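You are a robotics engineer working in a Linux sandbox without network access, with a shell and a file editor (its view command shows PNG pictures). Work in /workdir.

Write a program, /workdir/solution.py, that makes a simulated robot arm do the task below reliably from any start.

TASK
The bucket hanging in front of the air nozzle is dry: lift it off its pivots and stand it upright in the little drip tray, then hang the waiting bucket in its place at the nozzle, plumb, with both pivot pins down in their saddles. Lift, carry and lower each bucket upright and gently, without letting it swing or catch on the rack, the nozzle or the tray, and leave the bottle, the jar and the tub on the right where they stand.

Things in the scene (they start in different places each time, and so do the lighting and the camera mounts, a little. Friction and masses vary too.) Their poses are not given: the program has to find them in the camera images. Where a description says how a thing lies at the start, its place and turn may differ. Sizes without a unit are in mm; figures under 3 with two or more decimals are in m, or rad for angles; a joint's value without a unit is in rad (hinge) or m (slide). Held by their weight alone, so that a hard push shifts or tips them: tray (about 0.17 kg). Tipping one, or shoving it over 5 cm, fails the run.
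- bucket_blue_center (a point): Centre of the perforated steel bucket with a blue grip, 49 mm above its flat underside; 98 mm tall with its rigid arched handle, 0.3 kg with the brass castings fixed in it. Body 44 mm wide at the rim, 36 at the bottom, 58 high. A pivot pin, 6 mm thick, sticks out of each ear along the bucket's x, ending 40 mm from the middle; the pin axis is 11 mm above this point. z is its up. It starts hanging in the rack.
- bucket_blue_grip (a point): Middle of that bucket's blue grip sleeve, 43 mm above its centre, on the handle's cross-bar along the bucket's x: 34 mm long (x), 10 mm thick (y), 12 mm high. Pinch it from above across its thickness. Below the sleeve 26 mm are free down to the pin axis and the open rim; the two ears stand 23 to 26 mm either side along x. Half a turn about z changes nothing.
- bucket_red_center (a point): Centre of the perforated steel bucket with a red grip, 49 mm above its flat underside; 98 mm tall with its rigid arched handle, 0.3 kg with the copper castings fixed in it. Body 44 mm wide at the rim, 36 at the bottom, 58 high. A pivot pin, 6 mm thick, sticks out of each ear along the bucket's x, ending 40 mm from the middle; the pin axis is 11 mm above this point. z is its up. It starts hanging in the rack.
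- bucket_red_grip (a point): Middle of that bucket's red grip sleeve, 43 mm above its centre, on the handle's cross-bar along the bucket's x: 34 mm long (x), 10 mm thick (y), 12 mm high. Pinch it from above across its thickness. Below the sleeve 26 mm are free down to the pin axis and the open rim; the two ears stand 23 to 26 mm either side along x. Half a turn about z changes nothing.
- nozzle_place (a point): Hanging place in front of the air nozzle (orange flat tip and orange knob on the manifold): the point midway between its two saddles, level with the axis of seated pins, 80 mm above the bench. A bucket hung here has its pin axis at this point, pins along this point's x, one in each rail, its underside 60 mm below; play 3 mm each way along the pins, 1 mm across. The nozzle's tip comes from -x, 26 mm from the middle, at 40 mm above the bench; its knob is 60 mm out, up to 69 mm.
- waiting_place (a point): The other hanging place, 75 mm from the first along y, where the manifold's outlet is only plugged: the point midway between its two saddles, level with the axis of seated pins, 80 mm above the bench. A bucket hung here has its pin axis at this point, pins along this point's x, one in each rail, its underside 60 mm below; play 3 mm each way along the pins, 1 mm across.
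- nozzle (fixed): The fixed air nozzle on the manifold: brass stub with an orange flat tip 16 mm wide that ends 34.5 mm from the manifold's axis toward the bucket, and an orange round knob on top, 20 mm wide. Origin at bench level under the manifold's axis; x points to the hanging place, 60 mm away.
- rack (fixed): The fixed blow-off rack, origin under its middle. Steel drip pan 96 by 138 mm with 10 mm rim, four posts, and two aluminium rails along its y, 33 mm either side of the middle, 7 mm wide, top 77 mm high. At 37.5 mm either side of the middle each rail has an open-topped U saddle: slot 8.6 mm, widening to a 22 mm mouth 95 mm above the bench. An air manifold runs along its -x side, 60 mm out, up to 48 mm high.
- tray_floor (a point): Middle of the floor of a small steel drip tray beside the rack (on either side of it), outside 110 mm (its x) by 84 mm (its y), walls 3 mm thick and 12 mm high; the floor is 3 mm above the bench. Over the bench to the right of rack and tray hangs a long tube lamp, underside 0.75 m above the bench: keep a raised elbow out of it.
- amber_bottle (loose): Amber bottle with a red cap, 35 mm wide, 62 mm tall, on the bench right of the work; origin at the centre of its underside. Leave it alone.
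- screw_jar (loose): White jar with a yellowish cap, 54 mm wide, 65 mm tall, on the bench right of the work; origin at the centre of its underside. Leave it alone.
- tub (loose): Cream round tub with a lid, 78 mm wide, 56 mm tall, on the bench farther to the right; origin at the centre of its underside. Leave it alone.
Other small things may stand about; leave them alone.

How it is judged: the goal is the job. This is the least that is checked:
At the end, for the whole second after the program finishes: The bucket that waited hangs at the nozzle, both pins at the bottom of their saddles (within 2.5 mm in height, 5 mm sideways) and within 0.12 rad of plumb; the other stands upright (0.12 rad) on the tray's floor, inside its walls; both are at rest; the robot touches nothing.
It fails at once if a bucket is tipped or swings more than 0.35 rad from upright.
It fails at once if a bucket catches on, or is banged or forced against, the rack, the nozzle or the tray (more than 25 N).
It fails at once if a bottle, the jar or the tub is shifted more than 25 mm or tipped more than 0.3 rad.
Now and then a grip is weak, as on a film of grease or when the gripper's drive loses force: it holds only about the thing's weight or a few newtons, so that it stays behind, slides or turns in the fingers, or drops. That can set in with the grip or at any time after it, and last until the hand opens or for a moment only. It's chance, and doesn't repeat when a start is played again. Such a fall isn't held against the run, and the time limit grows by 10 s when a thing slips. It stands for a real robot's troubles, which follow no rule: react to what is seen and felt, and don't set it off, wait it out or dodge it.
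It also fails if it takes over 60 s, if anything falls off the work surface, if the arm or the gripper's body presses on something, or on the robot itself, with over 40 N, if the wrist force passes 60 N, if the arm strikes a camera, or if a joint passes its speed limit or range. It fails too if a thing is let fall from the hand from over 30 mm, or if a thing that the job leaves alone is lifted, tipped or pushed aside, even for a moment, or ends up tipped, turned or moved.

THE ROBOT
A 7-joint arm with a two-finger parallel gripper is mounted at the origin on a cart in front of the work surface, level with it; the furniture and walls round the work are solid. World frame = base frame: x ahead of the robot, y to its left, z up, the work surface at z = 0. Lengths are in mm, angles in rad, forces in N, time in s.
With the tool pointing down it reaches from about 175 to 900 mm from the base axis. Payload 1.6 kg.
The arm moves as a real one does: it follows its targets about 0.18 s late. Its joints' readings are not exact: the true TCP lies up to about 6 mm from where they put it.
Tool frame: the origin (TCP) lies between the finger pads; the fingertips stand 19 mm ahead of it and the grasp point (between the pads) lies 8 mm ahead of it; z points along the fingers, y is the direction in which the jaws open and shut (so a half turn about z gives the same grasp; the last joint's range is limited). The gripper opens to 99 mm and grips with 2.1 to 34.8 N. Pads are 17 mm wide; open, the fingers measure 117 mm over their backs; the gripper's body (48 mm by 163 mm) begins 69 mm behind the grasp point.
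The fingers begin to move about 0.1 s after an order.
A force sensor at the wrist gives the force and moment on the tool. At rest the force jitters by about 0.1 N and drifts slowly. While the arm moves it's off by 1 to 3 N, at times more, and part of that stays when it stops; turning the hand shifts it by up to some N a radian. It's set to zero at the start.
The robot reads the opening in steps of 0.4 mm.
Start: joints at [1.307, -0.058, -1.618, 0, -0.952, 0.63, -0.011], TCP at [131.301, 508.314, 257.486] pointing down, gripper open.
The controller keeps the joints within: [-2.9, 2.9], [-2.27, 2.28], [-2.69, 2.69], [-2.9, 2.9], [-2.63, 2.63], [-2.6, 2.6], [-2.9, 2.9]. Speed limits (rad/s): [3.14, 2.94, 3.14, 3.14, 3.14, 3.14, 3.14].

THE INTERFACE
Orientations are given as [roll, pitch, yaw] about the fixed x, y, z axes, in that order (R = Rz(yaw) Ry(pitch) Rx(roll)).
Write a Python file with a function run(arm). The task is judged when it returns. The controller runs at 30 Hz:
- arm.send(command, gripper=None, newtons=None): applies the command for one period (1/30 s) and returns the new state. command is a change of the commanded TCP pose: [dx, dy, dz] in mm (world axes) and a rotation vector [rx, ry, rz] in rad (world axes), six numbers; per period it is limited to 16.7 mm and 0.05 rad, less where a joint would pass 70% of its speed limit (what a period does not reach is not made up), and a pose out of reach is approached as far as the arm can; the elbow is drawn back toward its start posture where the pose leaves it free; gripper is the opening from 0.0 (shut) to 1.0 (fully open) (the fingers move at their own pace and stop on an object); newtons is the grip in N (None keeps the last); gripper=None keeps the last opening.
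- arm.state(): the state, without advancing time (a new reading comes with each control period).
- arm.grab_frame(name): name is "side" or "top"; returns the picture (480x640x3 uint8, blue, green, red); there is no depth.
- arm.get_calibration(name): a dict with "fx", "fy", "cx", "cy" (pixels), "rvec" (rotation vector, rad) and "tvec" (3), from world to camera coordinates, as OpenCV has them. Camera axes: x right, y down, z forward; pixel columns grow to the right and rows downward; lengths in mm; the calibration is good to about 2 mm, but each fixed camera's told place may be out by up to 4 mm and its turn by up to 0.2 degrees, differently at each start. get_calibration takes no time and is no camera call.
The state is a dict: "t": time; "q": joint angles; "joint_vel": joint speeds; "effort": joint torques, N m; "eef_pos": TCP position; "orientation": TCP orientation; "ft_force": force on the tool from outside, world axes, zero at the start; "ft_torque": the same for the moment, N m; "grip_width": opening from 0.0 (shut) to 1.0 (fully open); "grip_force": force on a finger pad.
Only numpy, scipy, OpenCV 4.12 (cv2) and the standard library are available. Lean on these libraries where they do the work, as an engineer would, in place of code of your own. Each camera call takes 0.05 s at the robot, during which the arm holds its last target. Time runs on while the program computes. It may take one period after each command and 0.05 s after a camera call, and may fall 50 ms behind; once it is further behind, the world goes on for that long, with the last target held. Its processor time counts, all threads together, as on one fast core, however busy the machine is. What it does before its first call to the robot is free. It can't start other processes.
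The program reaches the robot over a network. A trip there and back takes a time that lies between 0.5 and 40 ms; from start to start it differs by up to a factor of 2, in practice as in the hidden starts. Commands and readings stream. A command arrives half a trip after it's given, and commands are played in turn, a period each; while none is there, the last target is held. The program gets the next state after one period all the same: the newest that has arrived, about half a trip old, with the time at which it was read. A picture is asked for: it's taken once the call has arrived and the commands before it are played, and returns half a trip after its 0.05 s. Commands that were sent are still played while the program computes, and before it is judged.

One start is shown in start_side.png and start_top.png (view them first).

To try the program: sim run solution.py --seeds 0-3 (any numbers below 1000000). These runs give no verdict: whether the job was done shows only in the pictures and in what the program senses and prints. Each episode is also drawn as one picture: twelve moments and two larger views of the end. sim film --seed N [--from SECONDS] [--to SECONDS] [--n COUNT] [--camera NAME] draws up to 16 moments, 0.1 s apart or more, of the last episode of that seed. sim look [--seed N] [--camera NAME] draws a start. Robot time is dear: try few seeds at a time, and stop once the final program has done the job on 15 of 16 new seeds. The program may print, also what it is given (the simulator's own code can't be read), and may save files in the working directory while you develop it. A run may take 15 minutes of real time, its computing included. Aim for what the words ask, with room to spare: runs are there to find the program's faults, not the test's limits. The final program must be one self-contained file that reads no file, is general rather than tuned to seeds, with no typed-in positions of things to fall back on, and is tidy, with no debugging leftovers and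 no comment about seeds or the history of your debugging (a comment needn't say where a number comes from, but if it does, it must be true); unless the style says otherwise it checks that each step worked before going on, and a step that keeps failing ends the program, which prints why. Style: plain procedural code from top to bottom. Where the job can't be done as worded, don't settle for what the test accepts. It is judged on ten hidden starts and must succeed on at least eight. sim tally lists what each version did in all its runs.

View /workdir/start_side.png

View /workdir/start_top.png

```bash
cd /workdir; ls -la; sim --help; sim run --help; nproc; python3 -c "import cv2,scipy;print(cv2.__version__,scipy.__version__)"
```

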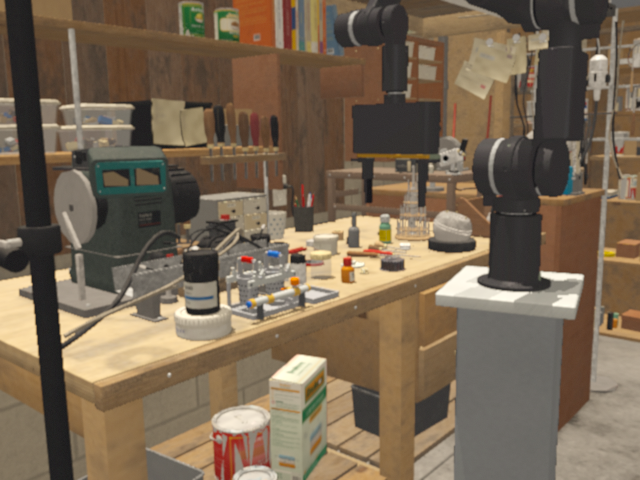

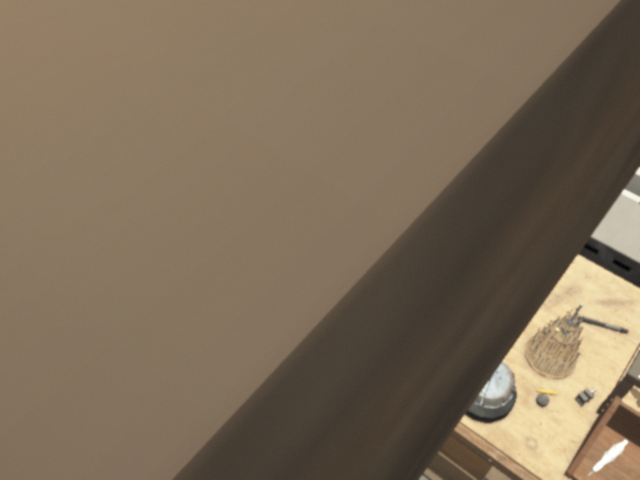

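```text
total 760
drwxr-xr-x  3 agent agent   4096 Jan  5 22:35 .
drwxr-xr-x 23 root  root    4096 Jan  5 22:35 ..
drwxr-xr-x  2 agent agent   4096 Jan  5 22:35 pics
-rw-r--r--  1 agent agent 411528 Jan  1  1970 start_side.png
-rw-r--r--  1 agent agent 351787 Jan  1  1970 start_top.png
usage: sim [-h] {run,look,film,tally} ...

positional arguments:
  {run,look,film,tally}

options:
  -h, --help            show this help message and exit
usage: sim run [-h] [--seeds SEEDS] [--film] program

positional arguments:
  program

options:
  -h, --help     show this help message and exit
  --seeds SEEDS
  --film
4
4.12.0 1.16.1
```

```bash
cd /workdir; cat > probe.py <<'E'
import numpy as np, cv2, pickle, time
def run(arm):
    s=arm.state(); print(s)
    d={}
    for n in ("side","top"):
        c=arm.get_calibration(n); R=cv2.Rodrigues(np.array(c['rvec'],float))[0]
        print(n,c,-R.T@np.array(c['tvec']),R)
        d[n]=(c,[arm.grab_frame(n) for i in range(6)])
    pickle.dump(d,open('d_%d.pkl'%int(abs(d['side'][0]['tvec'][0]*1000)),'wb'))
E
sim run probe.py --seeds 0-3; ls . pics; sim look --help; sim film --help
```

```text
seed 0: ran (2.03 s)
  peaks (forces smoothed over 0.04 s; joint_speed as a share of its limit): {'wrist_N': 0.02, 'joint_speed': 0.0}
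  printed:
    {'t': 0.0, 'q': array([ 1.30669893e+00, -5.72294106e-02, -1.61771531e+00,  6.22544761e-05,
           -9.51951135e-01,  6.29809620e-01, -1.12979842e-02]), 'joint_vel': array([-3.70731596e-03, -1.52791920e-03, -2.42860960e-03, -2.93770237e-06,
            8.76387766e-04,  4.88626376e-03,  9.16172298e-04]), 'effort': array([-4.23174680e-03, -1.88765849e+01,  2.23758751e+01, -5.54527665e-01,
            1.51380040e+00, -9.16980172e-03,  4.12274597e-03]), 'eef_pos': array([131.2488294 , 508.21071537, 257.26313907]), 'orientation': array([ 3.14152302e+00, -6.53258471e-04, -1.82359506e+00]), 'ft_force': array([0., 0., 0.]), 'ft_torque': array([-0.00182442, -0.0011801 , -0.00274422]), 'grip_force': 0.0, 'grip_width': 1.00046408393866}
    side {'fx': 622.7354054345125, 'fy': 622.7354054345125, 'cx': 325.19921646767096, 'cy': 236.93251561301074, 'rvec': array([ 0.46942114, -2.13465405,  1.81479633]), 'tvec': array([ 457.56345009,   99.08763278, 1520.08275196])} [-234.12250993 1535.0800847   344.31094455] [[-0.90174319 -0.43196879 -0.01619216]
     [-0.05353142  0.14876101 -0.98742319]
     [ 0.42894476 -0.88953534 -0.15726813]]
    top {'fx': 655.3747946027822, 'fy': 655.3747946027822, 'cx': 320.5779702047706, 'cy': 236.2845069575279, 'rvec': array([ 2.12372945, -1.38811219,  0.48996238]), 'tvec': array([ -69.2559192,  439.4957977, 1513.102811 ])} [-523.67008395 -298.09882959 1457.51150464] [[ 0.4000974  -0.91646463  0.00382702]
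     [-0.71580501 -0.31509846 -0.62316623]
     [ 0.5723157   0.24658779 -0.78208005]]
seed 1: ran (1.98 s)
  peaks (forces smoothed over 0.04 s; joint_speed as a share of its limit): {'wrist_N': 0.02, 'joint_speed': 0.0}
  printed:
    {'t': 0.0, 'q': array([ 1.30670023e+00, -5.72282225e-02, -1.61771712e+00,  6.09640532e-05,
           -9.51950768e-01,  6.29813049e-01, -1.13005466e-02]), 'joint_vel': array([-0.00316568, -0.00015237,  0.00463803,  0.00320133,  0.00134133,
            0.00207477,  0.00197733]), 'effort': array([-3.62711688e-03, -1.88720859e+01,  2.23780380e+01, -5.49172084e-01,
            1.51780807e+00, -7.44186253e-03,  4.05230340e-03]), 'eef_pos': array([131.24825283, 508.20927554, 257.2615681 ]), 'orientation': array([ 3.14152424e+00, -6.59331342e-04, -1.82359121e+00]), 'ft_force': array([0., 0., 0.]), 'ft_torque': array([ 0.00270802, -0.00619583,  0.0018331 ]), 'grip_force': 0.0, 'grip_width': 1.00046408393866}
    side {'fx': 622.7354054345125, 'fy': 622.7354054345125, 'cx': 325.19921646767096, 'cy': 236.93251561301074, 'rvec': array([ 0.46717758, -2.16507777,  1.80765351]), 'tvec': array([ 451.82940531,   94.61041647, 1530.08616345])} [-216.5960019  1540.27958814  367.27315762] [[-0.9079674  -0.41895079 -0.00868609]
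     [-0.06623359  0.16395044 -0.98424253]
     [ 0.41377327 -0.89308482 -0.17661027]]
    top {'fx': 655.3747946027822, 'fy': 655.3747946027822, 'cx': 320.5779702047706, 'cy': 236.2845069575279, 'rvec': array([ 2.11718793, -1.41765858,  0.46646166]), 'tvec': array([ -64.24662342,  413.44248055, 1519.38852954])} [-521.42030087 -309.54439279 1454.61574163] [[ 0.38526899 -0.92269688 -0.01408066]
     [-0.7340616  -0.29718699 -0.61060089]
     [ 0.55921495  0.24558166 -0.79181329]]
seed 2: ran (2.05 s)
  peaks (forces smoothed over 0.04 s; joint_speed as a share of its limit): {'wrist_N': 0.02, 'joint_speed': 0.0}
  printed:
    {'t': 0.0, 'q': array([ 1.30670197e+00, -5.72281781e-02, -1.61771629e+00,  6.21335834e-05,
           -9.51952179e-01,  6.29814089e-01, -1.12996826e-02]), 'joint_vel': array([ 0.00230554,  0.00132545,  0.00285862, -0.00270322,  0.00088409,
            0.00018486,  0.00083238]), 'effort': array([-4.31291085e-03, -1.88762155e+01,  2.23713138e+01, -5.54576739e-01,
            1.51503296e+00, -8.86445958e-03, -7.43656358e-04]), 'eef_pos': array([131.24679353, 508.20912234, 257.26188148]), 'orientation': array([ 3.14152305e+00, -6.60979172e-04, -1.82359032e+00]), 'ft_force': array([0., 0., 0.]), 'ft_torque': array([ 0.00068201,  0.00355807, -0.00193786]), 'grip_force': 0.0, 'grip_width': 1.00046408393866}
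    side {'fx': 622.7354054345125, 'fy': 622.7354054345125, 'cx': 325.19921646767096, 'cy': 236.93251561301074, 'rvec': array([ 0.46828497, -2.13698668,  1.7994402 ]), 'tvec': array([ 487.93006775,  102.88216505, 1510.13316099])} [-212.07023225 1533.99484013  362.00649423] [[-0.89929495 -0.43666663 -0.02430728]
     [-0.0503888   0.15866222 -0.98604628]
     [ 0.43443016 -0.88552163 -0.16468724]]
    top {'fx': 655.3747946027822, 'fy': 655.3747946027822, 'cx': 320.5779702047706, 'cy': 236.2845069575279, 'rvec': array([ 2.10599175, -1.42050291,  0.46807026]), 'tvec': array([ -60.76731418,  428.09369573, 1547.68725011])} [-536.90166272 -316.11249691 1481.25021412] [[ 0.38042447 -0.92462875 -0.01840935]
     [-0.73256363 -0.28913284 -0.61624081]
     [ 0.56447122  0.2479191  -0.7873426 ]]
seed 3: ran (2.02 s)
  peaks (forces smoothed over 0.04 s; joint_speed as a share of its limit): {'wrist_N': 0.02, 'joint_speed': 0.0}
  printed:
    {'t': 0.0, 'q': array([ 1.30670071e+00, -5.72284114e-02, -1.61771758e+00,  6.19862568e-05,
           -9.51949024e-01,  6.29812366e-01, -1.12992738e-02]), 'joint_vel': array([ 3.72136179e-04,  2.05646786e-03, -9.20272832e-05, -1.84082660e-03,
           -9.10389968e-04, -2.99038763e-03,  3.49363948e-04]), 'effort': array([ 2.54767977e-04, -1.88742943e+01,  2.23736627e+01, -5.58685482e-01,
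            1.51491599e+00, -6.25311500e-03,  4.99126829e-03]), 'eef_pos': array([131.24780394, 508.21011223, 257.26154345]), 'orientation': array([ 3.14152324e+00, -6.57164272e-04, -1.82359198e+00]), 'ft_force': array([0., 0., 0.]), 'ft_torque': array([-0.00180231, -0.00250553, -0.00383139]), 'grip_force': 0.0, 'grip_width': 1.00046408393866}
    side {'fx': 622.7354054345125, 'fy': 622.7354054345125, 'cx': 325.19921646767096, 'cy': 236.93251561301074, 'rvec': array([ 0.5385427 , -2.14491059,  1.818435  ]), 'tvec': array([ 470.98387781,  115.77881488, 1513.61635441])} [-234.46386654 1530.64506841  358.35371535] [[-0.89207442 -0.45099613  0.02838511]
     [-0.10180221  0.13937148 -0.98499335]
     [ 0.44027212 -0.88157704 -0.17024214]]
    top {'fx': 655.3747946027822, 'fy': 655.3747946027822, 'cx': 320.5779702047706, 'cy': 236.2845069575279, 'rvec': array([ 2.13014433, -1.39187129,  0.46958143]), 'tvec': array([ -69.54068358,  429.08210069, 1537.37463048])} [-521.4186329  -316.6631274  1476.58903669] [[ 0.40364281 -0.91489304 -0.0065728 ]
     [-0.72392553 -0.31498011 -0.61377467]
     [ 0.55946788  0.25250395 -0.78945389]]
4 run
.:
d_451829.pkl
d_457563.pkl
d_470983.pkl
d_487930.pkl
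pics
probe.py
start_side.png
start_top.png

pics:
usage: sim look [-h] [--seed SEED] [--camera CAMERA]

options:
  -h, --help       show this help message and exit
  --seed SEED
  --camera CAMERA
usage: sim film [-h] [--seed SEED] [--from START] [--to STOP] [--n N]
                [--camera CAMERA]

options:
  -h, --help       show this help message and exit
  --seed SEED
  --from START
  --to STOP
  --n N
  --camera CAMERA
```

```bash
cd /workdir; ls -R pics; cat > v.py <<'E'
import pickle,glob,cv2,numpy as np
T=[];S=[]
for f in sorted(glob.glob('d_*.pkl')):
    d=pickle.load(open(f,'rb'))
    T.append(d['top'][1][0])
    a=np.array(d['side'][1],float); print(a.std(0).mean())
    im=a.mean(0).astype(np.uint8)
    c=d['side'][0];K=np.array([[c['fx'],0,c['cx']],[0,c['fy'],c['cy']],[0,0,1]])
    p=cv2.projectPoints(np.array([[330.,620,40]]),c['rvec'],c['tvec'],K,None)[0].ravel().astype(int);print(p)
    S.append(cv2.resize(im[p[1]-60:p[1]+50,p[0]-90:p[0]+90],None,fx=5,fy=5,interpolation=cv2.INTER_CUBIC))
cv2.imwrite('t.png',np.vstack([np.hstack(T[:2]),np.hstack(T[2:4])]))
cv2.imwrite('s.png',np.vstack([np.hstack(S[:2]),np.hstack(S[2:4])]))
E
python3 v.py
```

View /workdir/t.png

View /workdir/s.png

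```text
pics:
0.5619864288550538
[264 312]
0.5600001450769353
[263 312]
0.6051253283994893
[267 309]
0.5548410356102251
[279 319]
```

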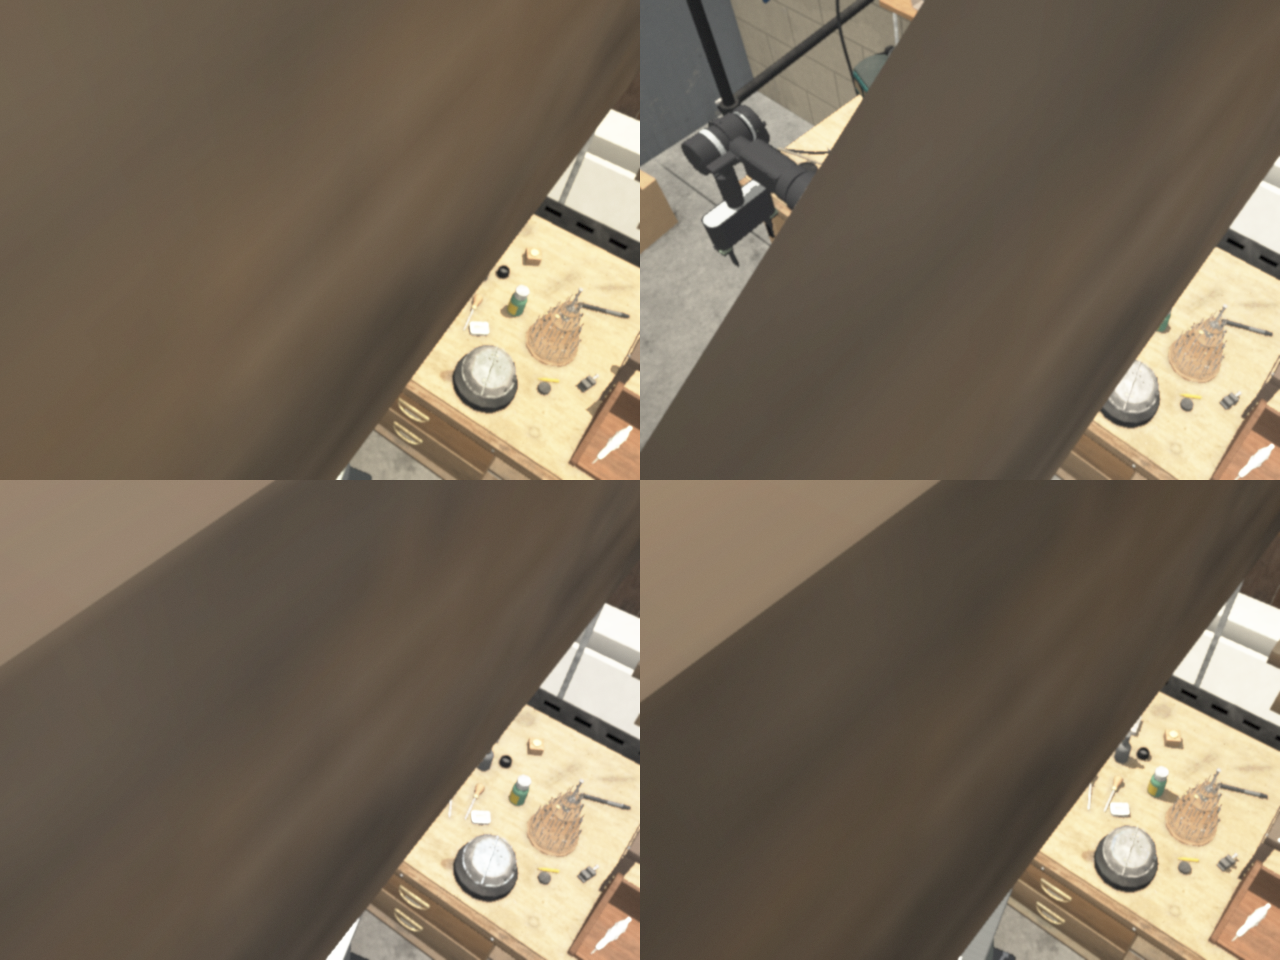

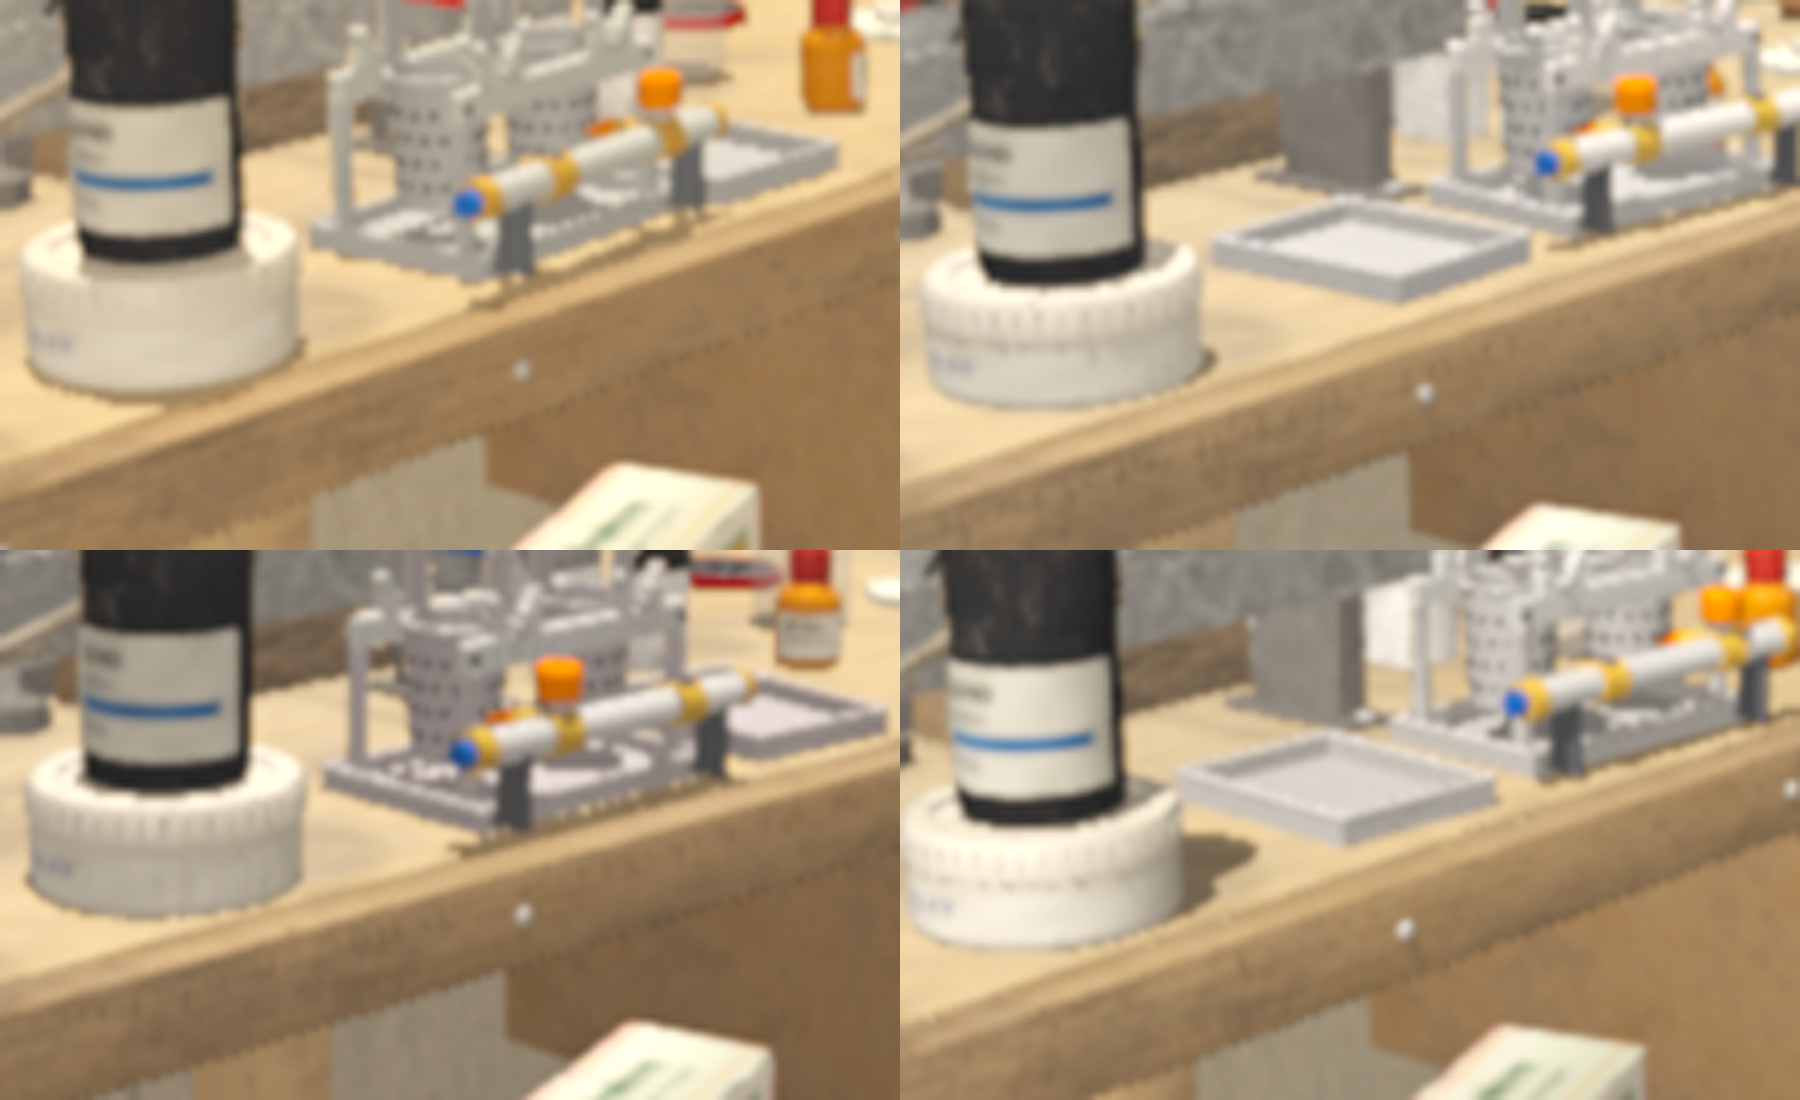

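```bash
cd /workdir; mkdir -p data; rm d_*.pkl; cat > probe.py <<'E'
import numpy as np, cv2, pickle, time
def run(arm):
    c=arm.get_calibration('side')
    k=int(abs(c['tvec'][0]*1000))
    pickle.dump((c,[arm.grab_frame('side') for i in range(3)]),open('data/k%d.pkl'%k,'wb'))
    print('KEY',k)
E
sim run probe.py --seeds 0-19 > o.txt; python3 - <<'E'
import re,os
for s,k in re.findall(r'seed (\d+):.*?KEY (\d+)',open('o.txt').read(),re.S): os.rename(f'data/k{k}.pkl',f'data/s{s}.pkl')
E
cat > lib.py <<'E'
import pickle,cv2,numpy as np
def load(s):
    c,f=pickle.load(open(f'data/s{s}.pkl','rb')); return c,np.mean(f,0).round().astype(np.uint8)
def proj(c,P):
    K=np.array([[c['fx'],0,c['cx']],[0,c['fy'],c['cy']],[0,0,1]])
    return cv2.projectPoints(np.array(P,float).reshape(-1,3),c['rvec'],c['tvec'],K,None)[0].reshape(-1,2)
def back(c,uv,z):
    R=cv2.Rodrigues(c['rvec'])[0];o=-R.T@c['tvec'];d=R.T@[(uv[0]-c['cx'])/c['fx'],(uv[1]-c['cy'])/c['fy'],1]
    return o+d*(z-o[2])/d[2]
def grid(L,n):
    L=list(L)
    while len(L)%n: L.append(L[0]*0)
    return np.vstack([np.hstack(L[i:i+n]) for i in range(0,len(L),n)])
E
python3 - <<'E'
from lib import *
S=[]
for s in range(20):
    c,im=load(s);p=proj(c,[340,540,50])[0].astype(int)
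    S.append(im[p[1]-55:p[1]+45,p[0]-85:p[0]+85])
cv2.imwrite('s.png',cv2.resize(grid(S,4),None,fx=3,fy=3,interpolation=cv2.INTER_CUBIC))
cv2.imwrite('t.png',cv2.resize(grid(S[:2],1),None,fx=8,fy=8,interpolation=cv2.INTER_CUBIC))
E
```

View /workdir/s.png

View /workdir/t.png

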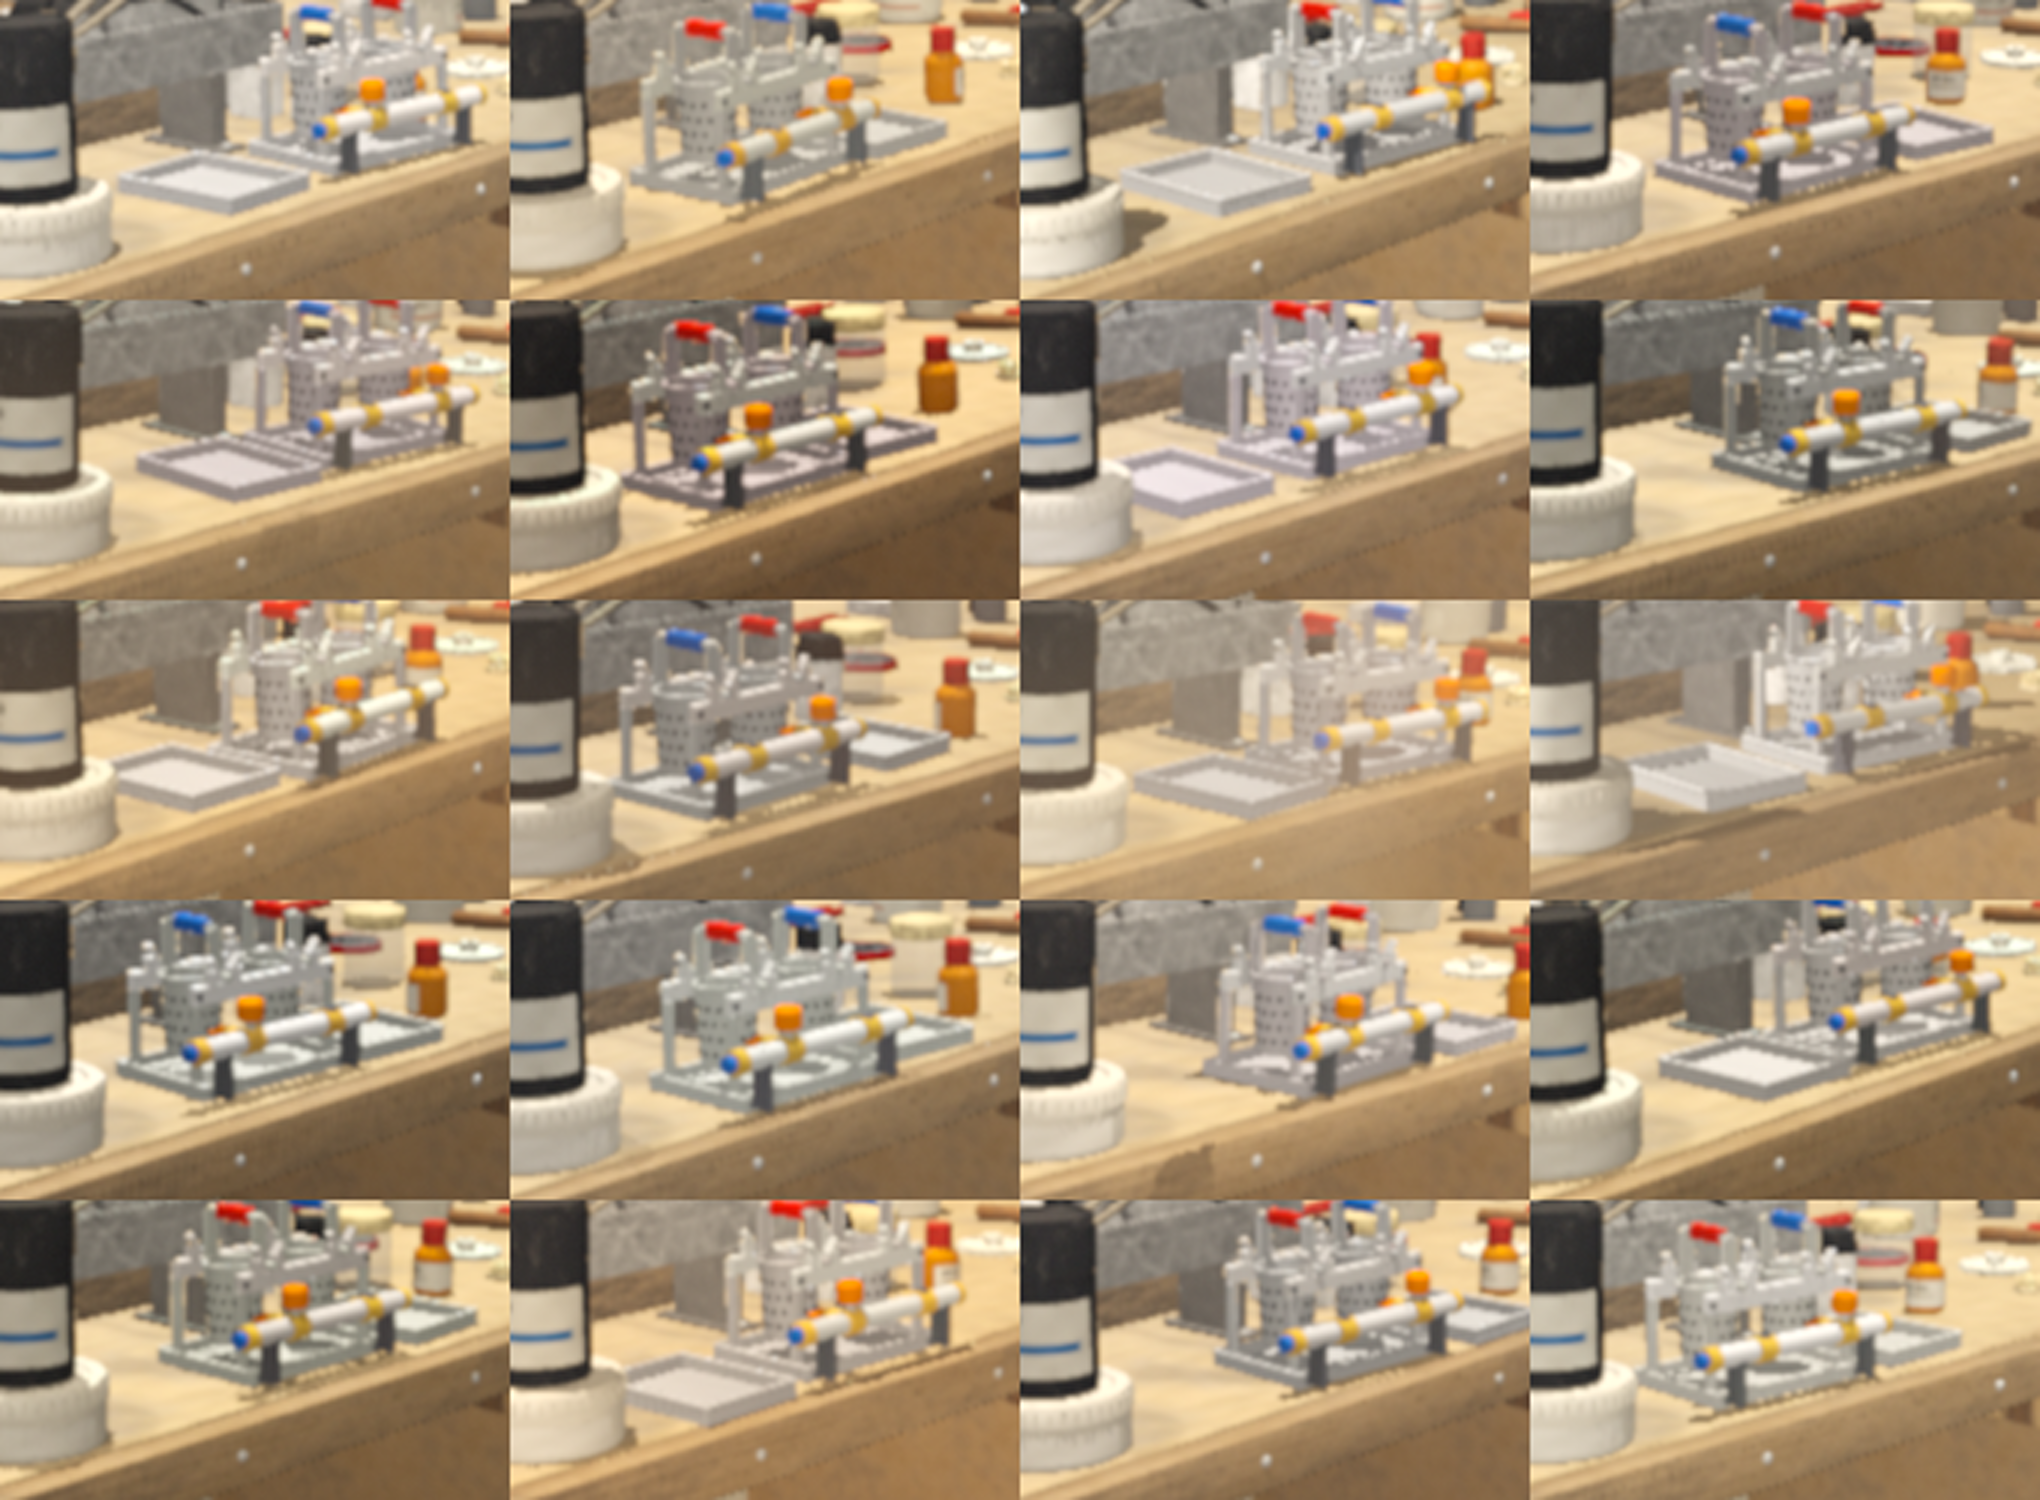

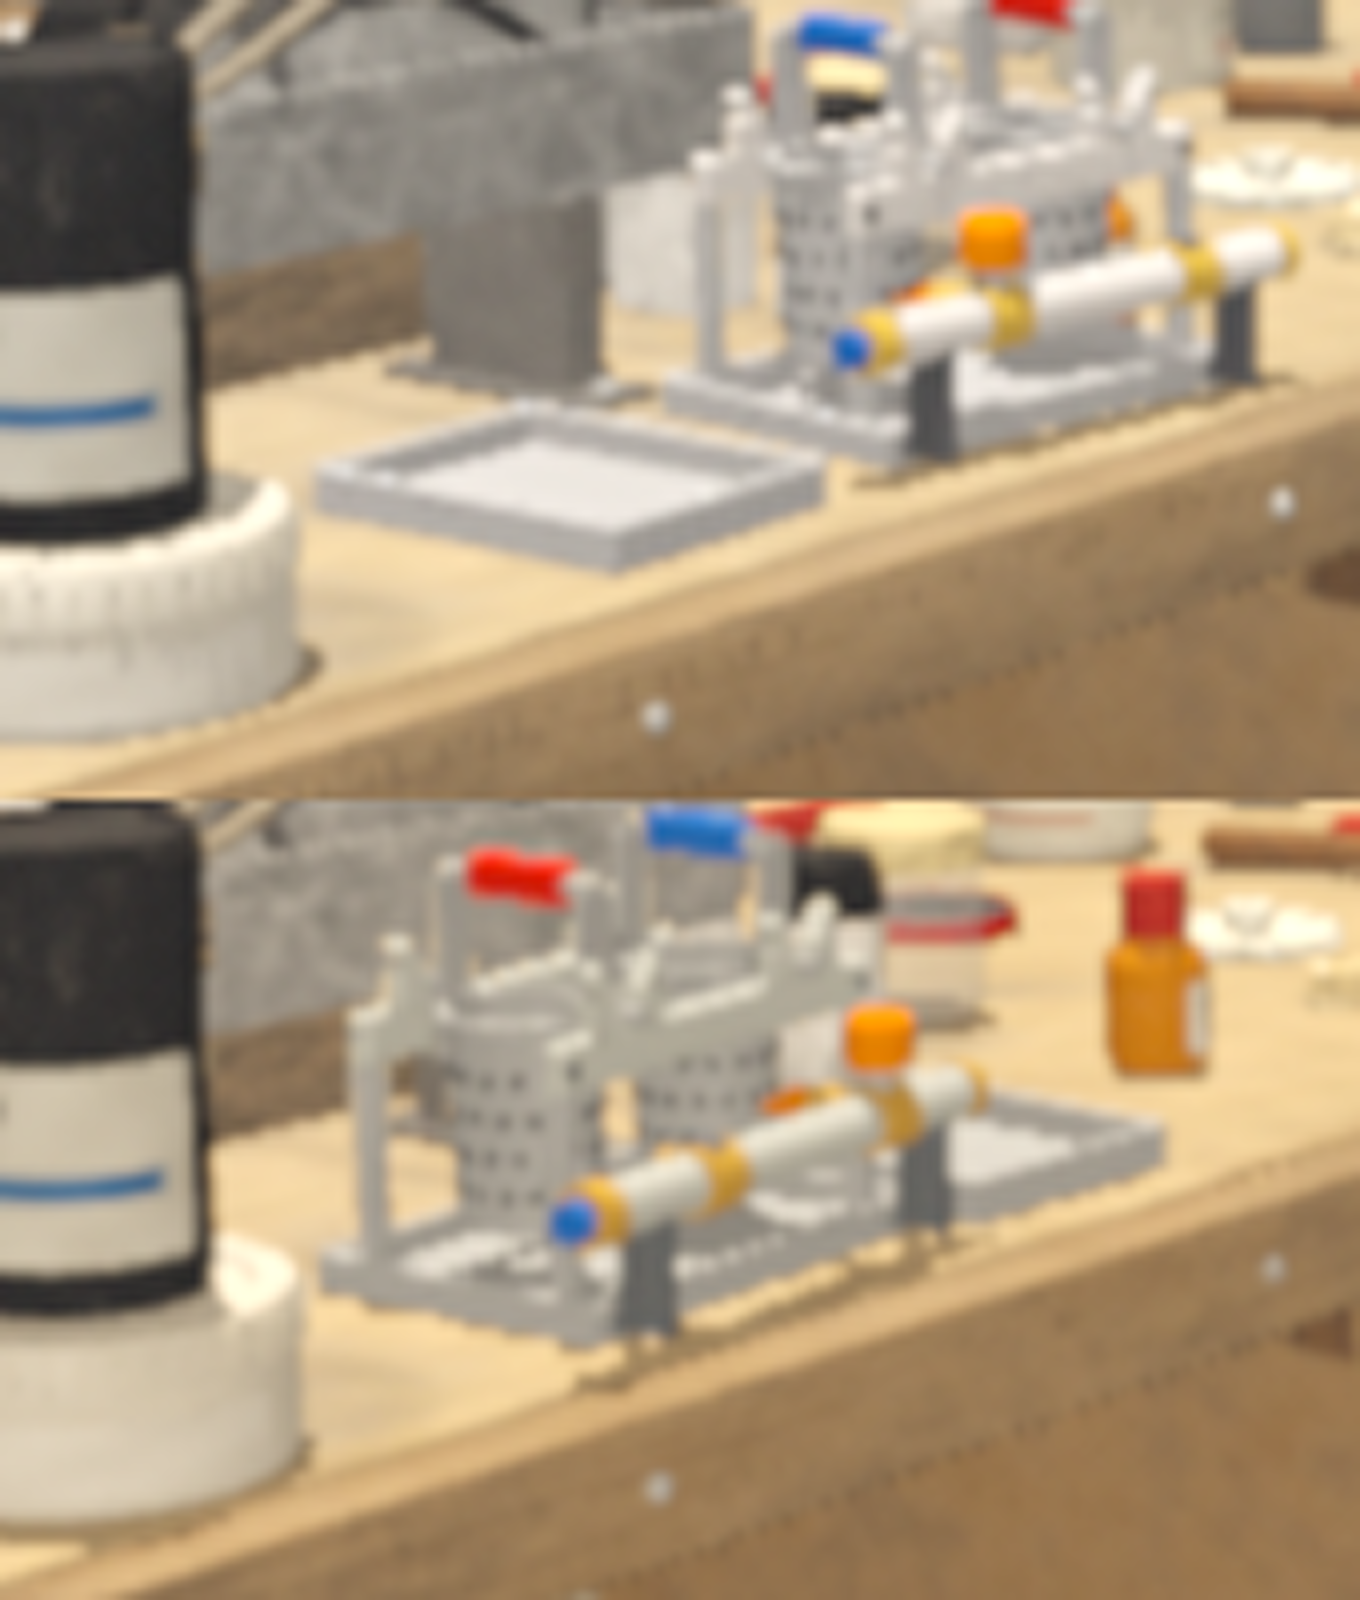

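```bash
cd /workdir; cat > b.py <<'E'
from lib import *
np.set_printoptions(precision=0,suppress=True,linewidth=200)
S=[]
for s in range(20):
    c,im=load(s);h=cv2.cvtColor(im,cv2.COLOR_BGR2HSV).astype(int);H,Sa,V=h[...,0],h[...,1],h[...,2]
    M={'red':(((H<7)|(H>170))&(Sa>100)&(V>90),112),'blue':((H>100)&(H<125)&(Sa>50)&(V>90),112),'or':((H>=8)&(H<19)&(Sa>150)&(V>170),62)}
    print(s)
    o=np.zeros_like(im)
    for i,(k,(m,z)) in enumerate(M.items()):
        n,l,st,ce=cv2.connectedComponentsWithStats(m.astype(np.uint8));o[m]=im[m]
        for j in range(1,n):
            P=back(c,ce[j],z)
            if st[j,4]>8 and 150<P[0]<500 and 250<P[1]<800: print('  ',k,st[j,2:],P,np.median(h[l==j],0))
    p=proj(c,[340,500,60])[0].astype(int)
    S.append(o[p[1]-55:p[1]+45,p[0]-85:p[0]+85])
cv2.imwrite('s.png',cv2.resize(grid(S,4),None,fx=2.5,fy=2.5,interpolation=cv2.INTER_NEAREST))
E
python3 b.py
```

View /workdir/s.png

```text
0
   red [11  6 48] [375. 275. 112.] [  3. 181. 212.]
   red [26  5 63] [213. 349. 112.] [  4. 170. 225.]
   blue [11  5 42] [403. 340. 112.] [109. 148. 188.]
   blue [ 5  5 19] [226. 671. 112.] [110. 120. 172.]
   blue [27  3 57] [346. 775. 112.] [105. 100. 153.]
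   or [2 5 9] [327. 323.  62.] [ 16. 185. 216.]
   or [ 8  7 41] [344. 367.  62.] [ 17. 255. 224.]
1
   red [ 9  6 23] [416. 337. 112.] [  4. 175. 197.]
   red [26  6 62] [241. 283. 112.] [  4. 178. 220.]
   red [14  8 89] [446. 435. 112.] [  3. 187. 210.]
   red [ 7  8 53] [278. 402. 112.] [  2. 198. 185.]
   red [15  4 31] [312. 451. 112.] [  3. 129. 196.]
   blue [12  6 67] [435. 358. 112.] [107. 154. 181.]
   blue [26  3 50] [369. 744. 112.] [104.  88. 147.]
   blue [ 5  6 24] [261. 728. 112.] [108. 136. 173.]
   or [ 13  18 170] [323. 302.  62.] [ 17. 222. 202.]
   or [ 8  8 54] [371. 374.  62.] [ 17. 255. 226.]
   or [ 6  3 12] [362. 443.  62.] [ 14. 184. 208.]
2
   red [13  7 59] [408. 350. 112.] [  3. 202. 215.]
   red [27  5 66] [234. 320. 112.] [  4. 176. 239.]
   red [ 8  9 66] [256. 418. 112.] [  3. 194. 209.]
   blue [11  6 50] [386. 276. 112.] [109. 144. 203.]
   blue [ 4  6 19] [243. 662. 112.] [111. 137. 193.]
   blue [27  3 55] [366. 760. 112.] [104.  97. 179.]
   or [20 18 95] [309. 308.  62.] [ 17. 213. 225.]
3
   red [ 30   8 122] [427. 338. 112.] [  3. 182. 187.]
   red [27  7 68] [239. 273. 112.] [  4. 174. 212.]
   red [ 8  7 53] [304. 390. 112.] [  2. 193. 161.]
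   red [18  2 32] [314. 442. 112.] [  1. 136. 158.]
   blue [13  8 73] [455. 423. 112.] [108. 150. 159.]
   blue [27  4 63] [372. 739. 112.] [105.  90. 127.]
   blue [ 5  6 23] [259. 731. 112.] [110. 144. 142.]
   or [ 9  8 61] [389. 448.  62.] [ 16. 255. 205.]
   or [5 2 9] [377. 510.  62.] [ 14. 181. 202.]
4
   red [11  7 53] [392. 254. 112.] [  3. 175. 197.]
   red [25  6 54] [232. 308. 112.] [  5. 174. 224.]
   blue [11  5 37] [418. 322. 112.] [110. 127. 165.]
   blue [ 4  4 15] [247. 640. 112.] [112. 113. 158.]
   blue [25  3 43] [360. 757. 112.] [107.  69. 133.]
   or [15 10 76] [338. 286.  62.] [ 15. 194. 200.]
5
   red [10  4 25] [406. 351. 112.] [  3. 188. 185.]
   red [26  6 66] [237. 307. 112.] [  4. 186. 209.]
   red [13  9 89] [449. 441. 112.] [  3. 193. 160.]
   red [ 7  8 49] [264. 447. 112.] [  2. 207. 137.]
   red [15  3 23] [307. 473. 112.] [  4. 127. 158.]
   blue [12  7 68] [427. 370. 112.] [109. 157. 132.]
   blue [27  3 55] [368. 750. 112.] [105. 100. 100.]
   blue [ 6  6 26] [264. 748. 112.] [110. 140. 126.]
   or [13  6 51] [331. 288.  62.] [ 17. 233. 199.]
   or [10  6 36] [393. 454.  62.] [ 15. 255. 222.]
6
   red [20  7 86] [433. 348. 112.] [  2. 172. 206.]
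   red [28  6 76] [238. 279. 112.] [  4. 174. 226.]
   red [ 8  8 47] [291. 421. 112.] [  2. 192. 185.]
   blue [12  6 45] [415. 280. 112.] [109. 155. 185.]
   blue [ 6  5 20] [255. 667. 112.] [112. 140. 168.]
   blue [27  4 59] [371. 740. 112.] [106. 103. 153.]
   or [13  9 67] [353. 293.  62.] [ 17. 235. 222.]
7
   red [13  5 42] [412. 306. 112.] [  3. 194. 182.]
   red [26  6 57] [221. 321. 112.] [  5. 165. 211.]
   red [ 8  8 52] [255. 410. 112.] [  5. 168. 150.]
   blue [13  8 78] [437. 375. 112.] [109. 150. 151.]
   blue [26  4 59] [360. 755. 112.] [105. 111. 110.]
   blue [ 5  6 25] [242. 707. 112.] [110. 147. 143.]
   or [12  5 49] [326. 250.  62.] [ 16. 199. 212.]
   or [ 9  8 46] [376. 399.  62.] [ 16. 255. 198.]
8
   red [17  8 85] [422. 341. 112.] [  4. 191. 209.]
   red [24  5 40] [244. 275. 112.] [  6. 177. 230.]
   red [ 6  7 41] [283. 406. 112.] [  5. 179. 194.]
   blue [12  4 42] [408. 270. 112.] [113. 104. 162.]
   blue [ 5  5 18] [240. 673. 112.] [115.  88. 146.]
   blue [21  2 23] [372. 736. 112.] [107.  65. 137.]
   or [ 9  8 44] [356. 373.  62.] [ 16. 211. 222.]
   or [ 5  3 11] [350. 441.  62.] [ 15. 191. 216.]
9
   red [12  7 70] [422. 412. 112.] [  3. 180. 180.]
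   red [10  5 31] [390. 400. 112.] [  4. 166. 163.]
   red [26  7 60] [226. 339. 112.] [  5. 173. 220.]
   red [16  4 22] [292. 495. 112.] [  4. 123. 164.]
   red [ 7  8 52] [242. 481. 112.] [  5. 175. 160.]
   blue [13  8 73] [437. 483. 112.] [111. 128. 154.]
   blue [26  3 46] [353. 772. 112.] [108.  71. 122.]
   blue [ 5  5 21] [254. 764. 112.] [112. 112. 138.]
   or [ 13  13 120] [298. 354.  62.] [ 15. 193. 178.]
   or [ 8  8 52] [365. 424.  62.] [ 14. 216. 196.]
10
   red [11  6 56] [403. 369. 112.] [  5. 152. 201.]
   red [24  5 33] [220. 346. 112.] [  6. 163. 222.]
   red [ 7  7 42] [252. 435. 112.] [  6. 163. 197.]
   blue [ 9  4 28] [385. 285. 112.] [118.  60. 173.]
   blue [22  2 33] [354. 769. 112.] [106.  61. 152.]
   or [ 19   9 102] [324. 286.  62.] [ 16. 184. 230.]
11
   red [11  9 64] [434. 339. 112.] [  3. 172. 222.]
   red [26  6 58] [234. 310. 112.] [  5. 164. 236.]
   red [ 8  8 52] [283. 412. 112.] [  4. 167. 206.]
   blue [11  6 49] [414. 259. 112.] [109. 128. 221.]
   blue [ 4  5 17] [251. 670. 112.] [110. 120. 214.]
   blue [26  3 46] [372. 749. 112.] [106.  76. 166.]
   or [ 16  11 118] [347. 277.  62.] [ 16. 190. 216.]
12
   red [25  7 97] [429. 346. 112.] [  3. 187. 175.]
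   red [27  6 73] [244. 287. 112.] [  4. 178. 207.]
   red [ 8  8 52] [268. 445. 112.] [  2. 199. 137.]
   red [16  3 22] [317. 456. 112.] [  2. 120. 150.]
   blue [12  9 79] [457. 426. 112.] [109. 150. 144.]
   blue [27  4 72] [371. 748. 112.] [105.  88. 112.]
   blue [ 6  6 25] [276. 727. 112.] [109. 131. 141.]
   or [13  7 56] [333. 296.  62.] [ 17. 223. 202.]
   or [ 9  8 48] [397. 449.  62.] [ 16. 255. 186.]
13
   red [ 7  3 11] [396. 340. 112.] [  5. 163. 186.]
   red [28  6 69] [231. 310. 112.] [  4. 174. 211.]
   red [13  8 76] [430. 436. 112.] [  2. 196. 194.]
   red [ 8  8 61] [254. 441. 112.] [  2. 193. 154.]
   red [13  4 31] [300. 471. 112.] [  1. 169. 163.]
   blue [13  8 70] [404. 370. 112.] [108. 148. 156.]
   blue [27  3 58] [363. 751. 112.] [105. 108. 128.]
   blue [ 6  6 27] [248. 743. 112.] [109. 138. 159.]
   or [ 13  16 118] [306. 312.  62.] [ 16. 216. 181.]
   or [ 9  8 60] [369. 459.  62.] [ 16. 255. 204.]
14
   red [14  6 54] [403. 318. 112.] [  2. 203. 218.]
   red [4 3 9] [410. 366. 112.] [  5. 147. 219.]
   red [27  6 59] [236. 324. 112.] [  4. 173. 213.]
   red [ 8  9 59] [227. 404. 112.] [  3. 196. 187.]
   blue [13  7 71] [415. 397. 112.] [108. 153. 171.]
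   blue [26  4 51] [365. 762. 112.] [105.  97. 146.]
   blue [ 5  5 22] [233. 714. 112.] [109. 134. 170.]
   or [ 13  21 179] [267. 298.  62.] [ 17. 220. 198.]
   or [ 9  8 56] [353. 413.  62.] [ 17. 255. 216.]
   or [ 6  4 11] [345. 482.  62.] [ 17. 189. 232.]
15
   red [11  6 50] [393. 255. 112.] [  3. 192. 186.]
   red [28  5 63] [237. 296. 112.] [  4. 184. 213.]
   blue [11  6 44] [420. 326. 112.] [109. 158. 163.]
   blue [ 5  5 22] [252. 645. 112.] [110. 146. 158.]
   blue [27  3 59] [364. 753. 112.] [104. 106. 125.]
   or [ 9  7 47] [335. 281.  62.] [ 15. 255. 191.]
16
   red [13  9 81] [446. 378. 112.] [  3. 185. 180.]
   red [27  6 65] [247. 281. 112.] [  4. 182. 216.]
   red [ 8  9 59] [292. 375. 112.] [  3. 203. 157.]
   blue [12  6 49] [425. 308. 112.] [109. 162. 155.]
   blue [27  3 56] [375. 740. 112.] [105. 106. 120.]
   blue [ 5  6 23] [267. 693. 112.] [109. 159. 145.]
   or [ 9  8 58] [386. 401.  62.] [ 15. 255. 192.]
17
   red [ 21   8 101] [426. 349. 112.] [  3. 190. 215.]
   red [27  6 64] [243. 268. 112.] [  5. 184. 236.]
   red [ 7  7 47] [291. 395. 112.] [  3. 205. 197.]
   blue [12  6 47] [408. 282. 112.] [107. 154. 180.]
   blue [ 4  5 18] [247. 673. 112.] [108. 142. 168.]
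   blue [26  3 50] [371. 735. 112.] [104.  86. 150.]
   or [11 15 70] [351. 266.  62.] [ 16. 210. 218.]
   or [ 8  8 52] [363. 385.  62.] [ 16. 255. 228.]
   or [ 6  3 12] [357. 445.  62.] [ 14. 186. 221.]
18
   red [ 22  10 100] [422. 369. 112.] [  3. 176. 192.]
   red [27  6 71] [240. 284. 112.] [  4. 175. 217.]
   red [ 8  8 53] [264. 361. 112.] [  2. 196. 180.]
   blue [12  6 47] [399. 311. 112.] [108. 148. 181.]
   blue [ 5  6 24] [254. 683. 112.] [110. 131. 162.]
   blue [26  3 52] [370. 746. 112.] [105.  96. 136.]
   or [ 8  7 39] [337. 341.  62.] [ 16. 255. 214.]
19
   red [12  4 38] [398. 367. 112.] [  3. 174. 200.]
   red [12  8 66] [458. 446. 112.] [  3. 182. 202.]
   red [27  6 65] [230. 323. 112.] [  4. 175. 220.]
   red [ 7  8 50] [294. 434. 112.] [  3. 197. 187.]
   red [16  3 30] [298. 488. 112.] [  4. 114. 199.]
   blue [11  7 61] [432. 377. 112.] [108. 149. 169.]
   blue [26  4 54] [364. 759. 112.] [104.  90. 152.]
   blue [ 5  5 21] [266. 761. 112.] [109. 145. 165.]
   or [12  9 49] [370. 269.  62.] [ 16. 202. 215.]
   or [ 8  8 49] [370. 405.  62.] [ 17. 255. 218.]
```

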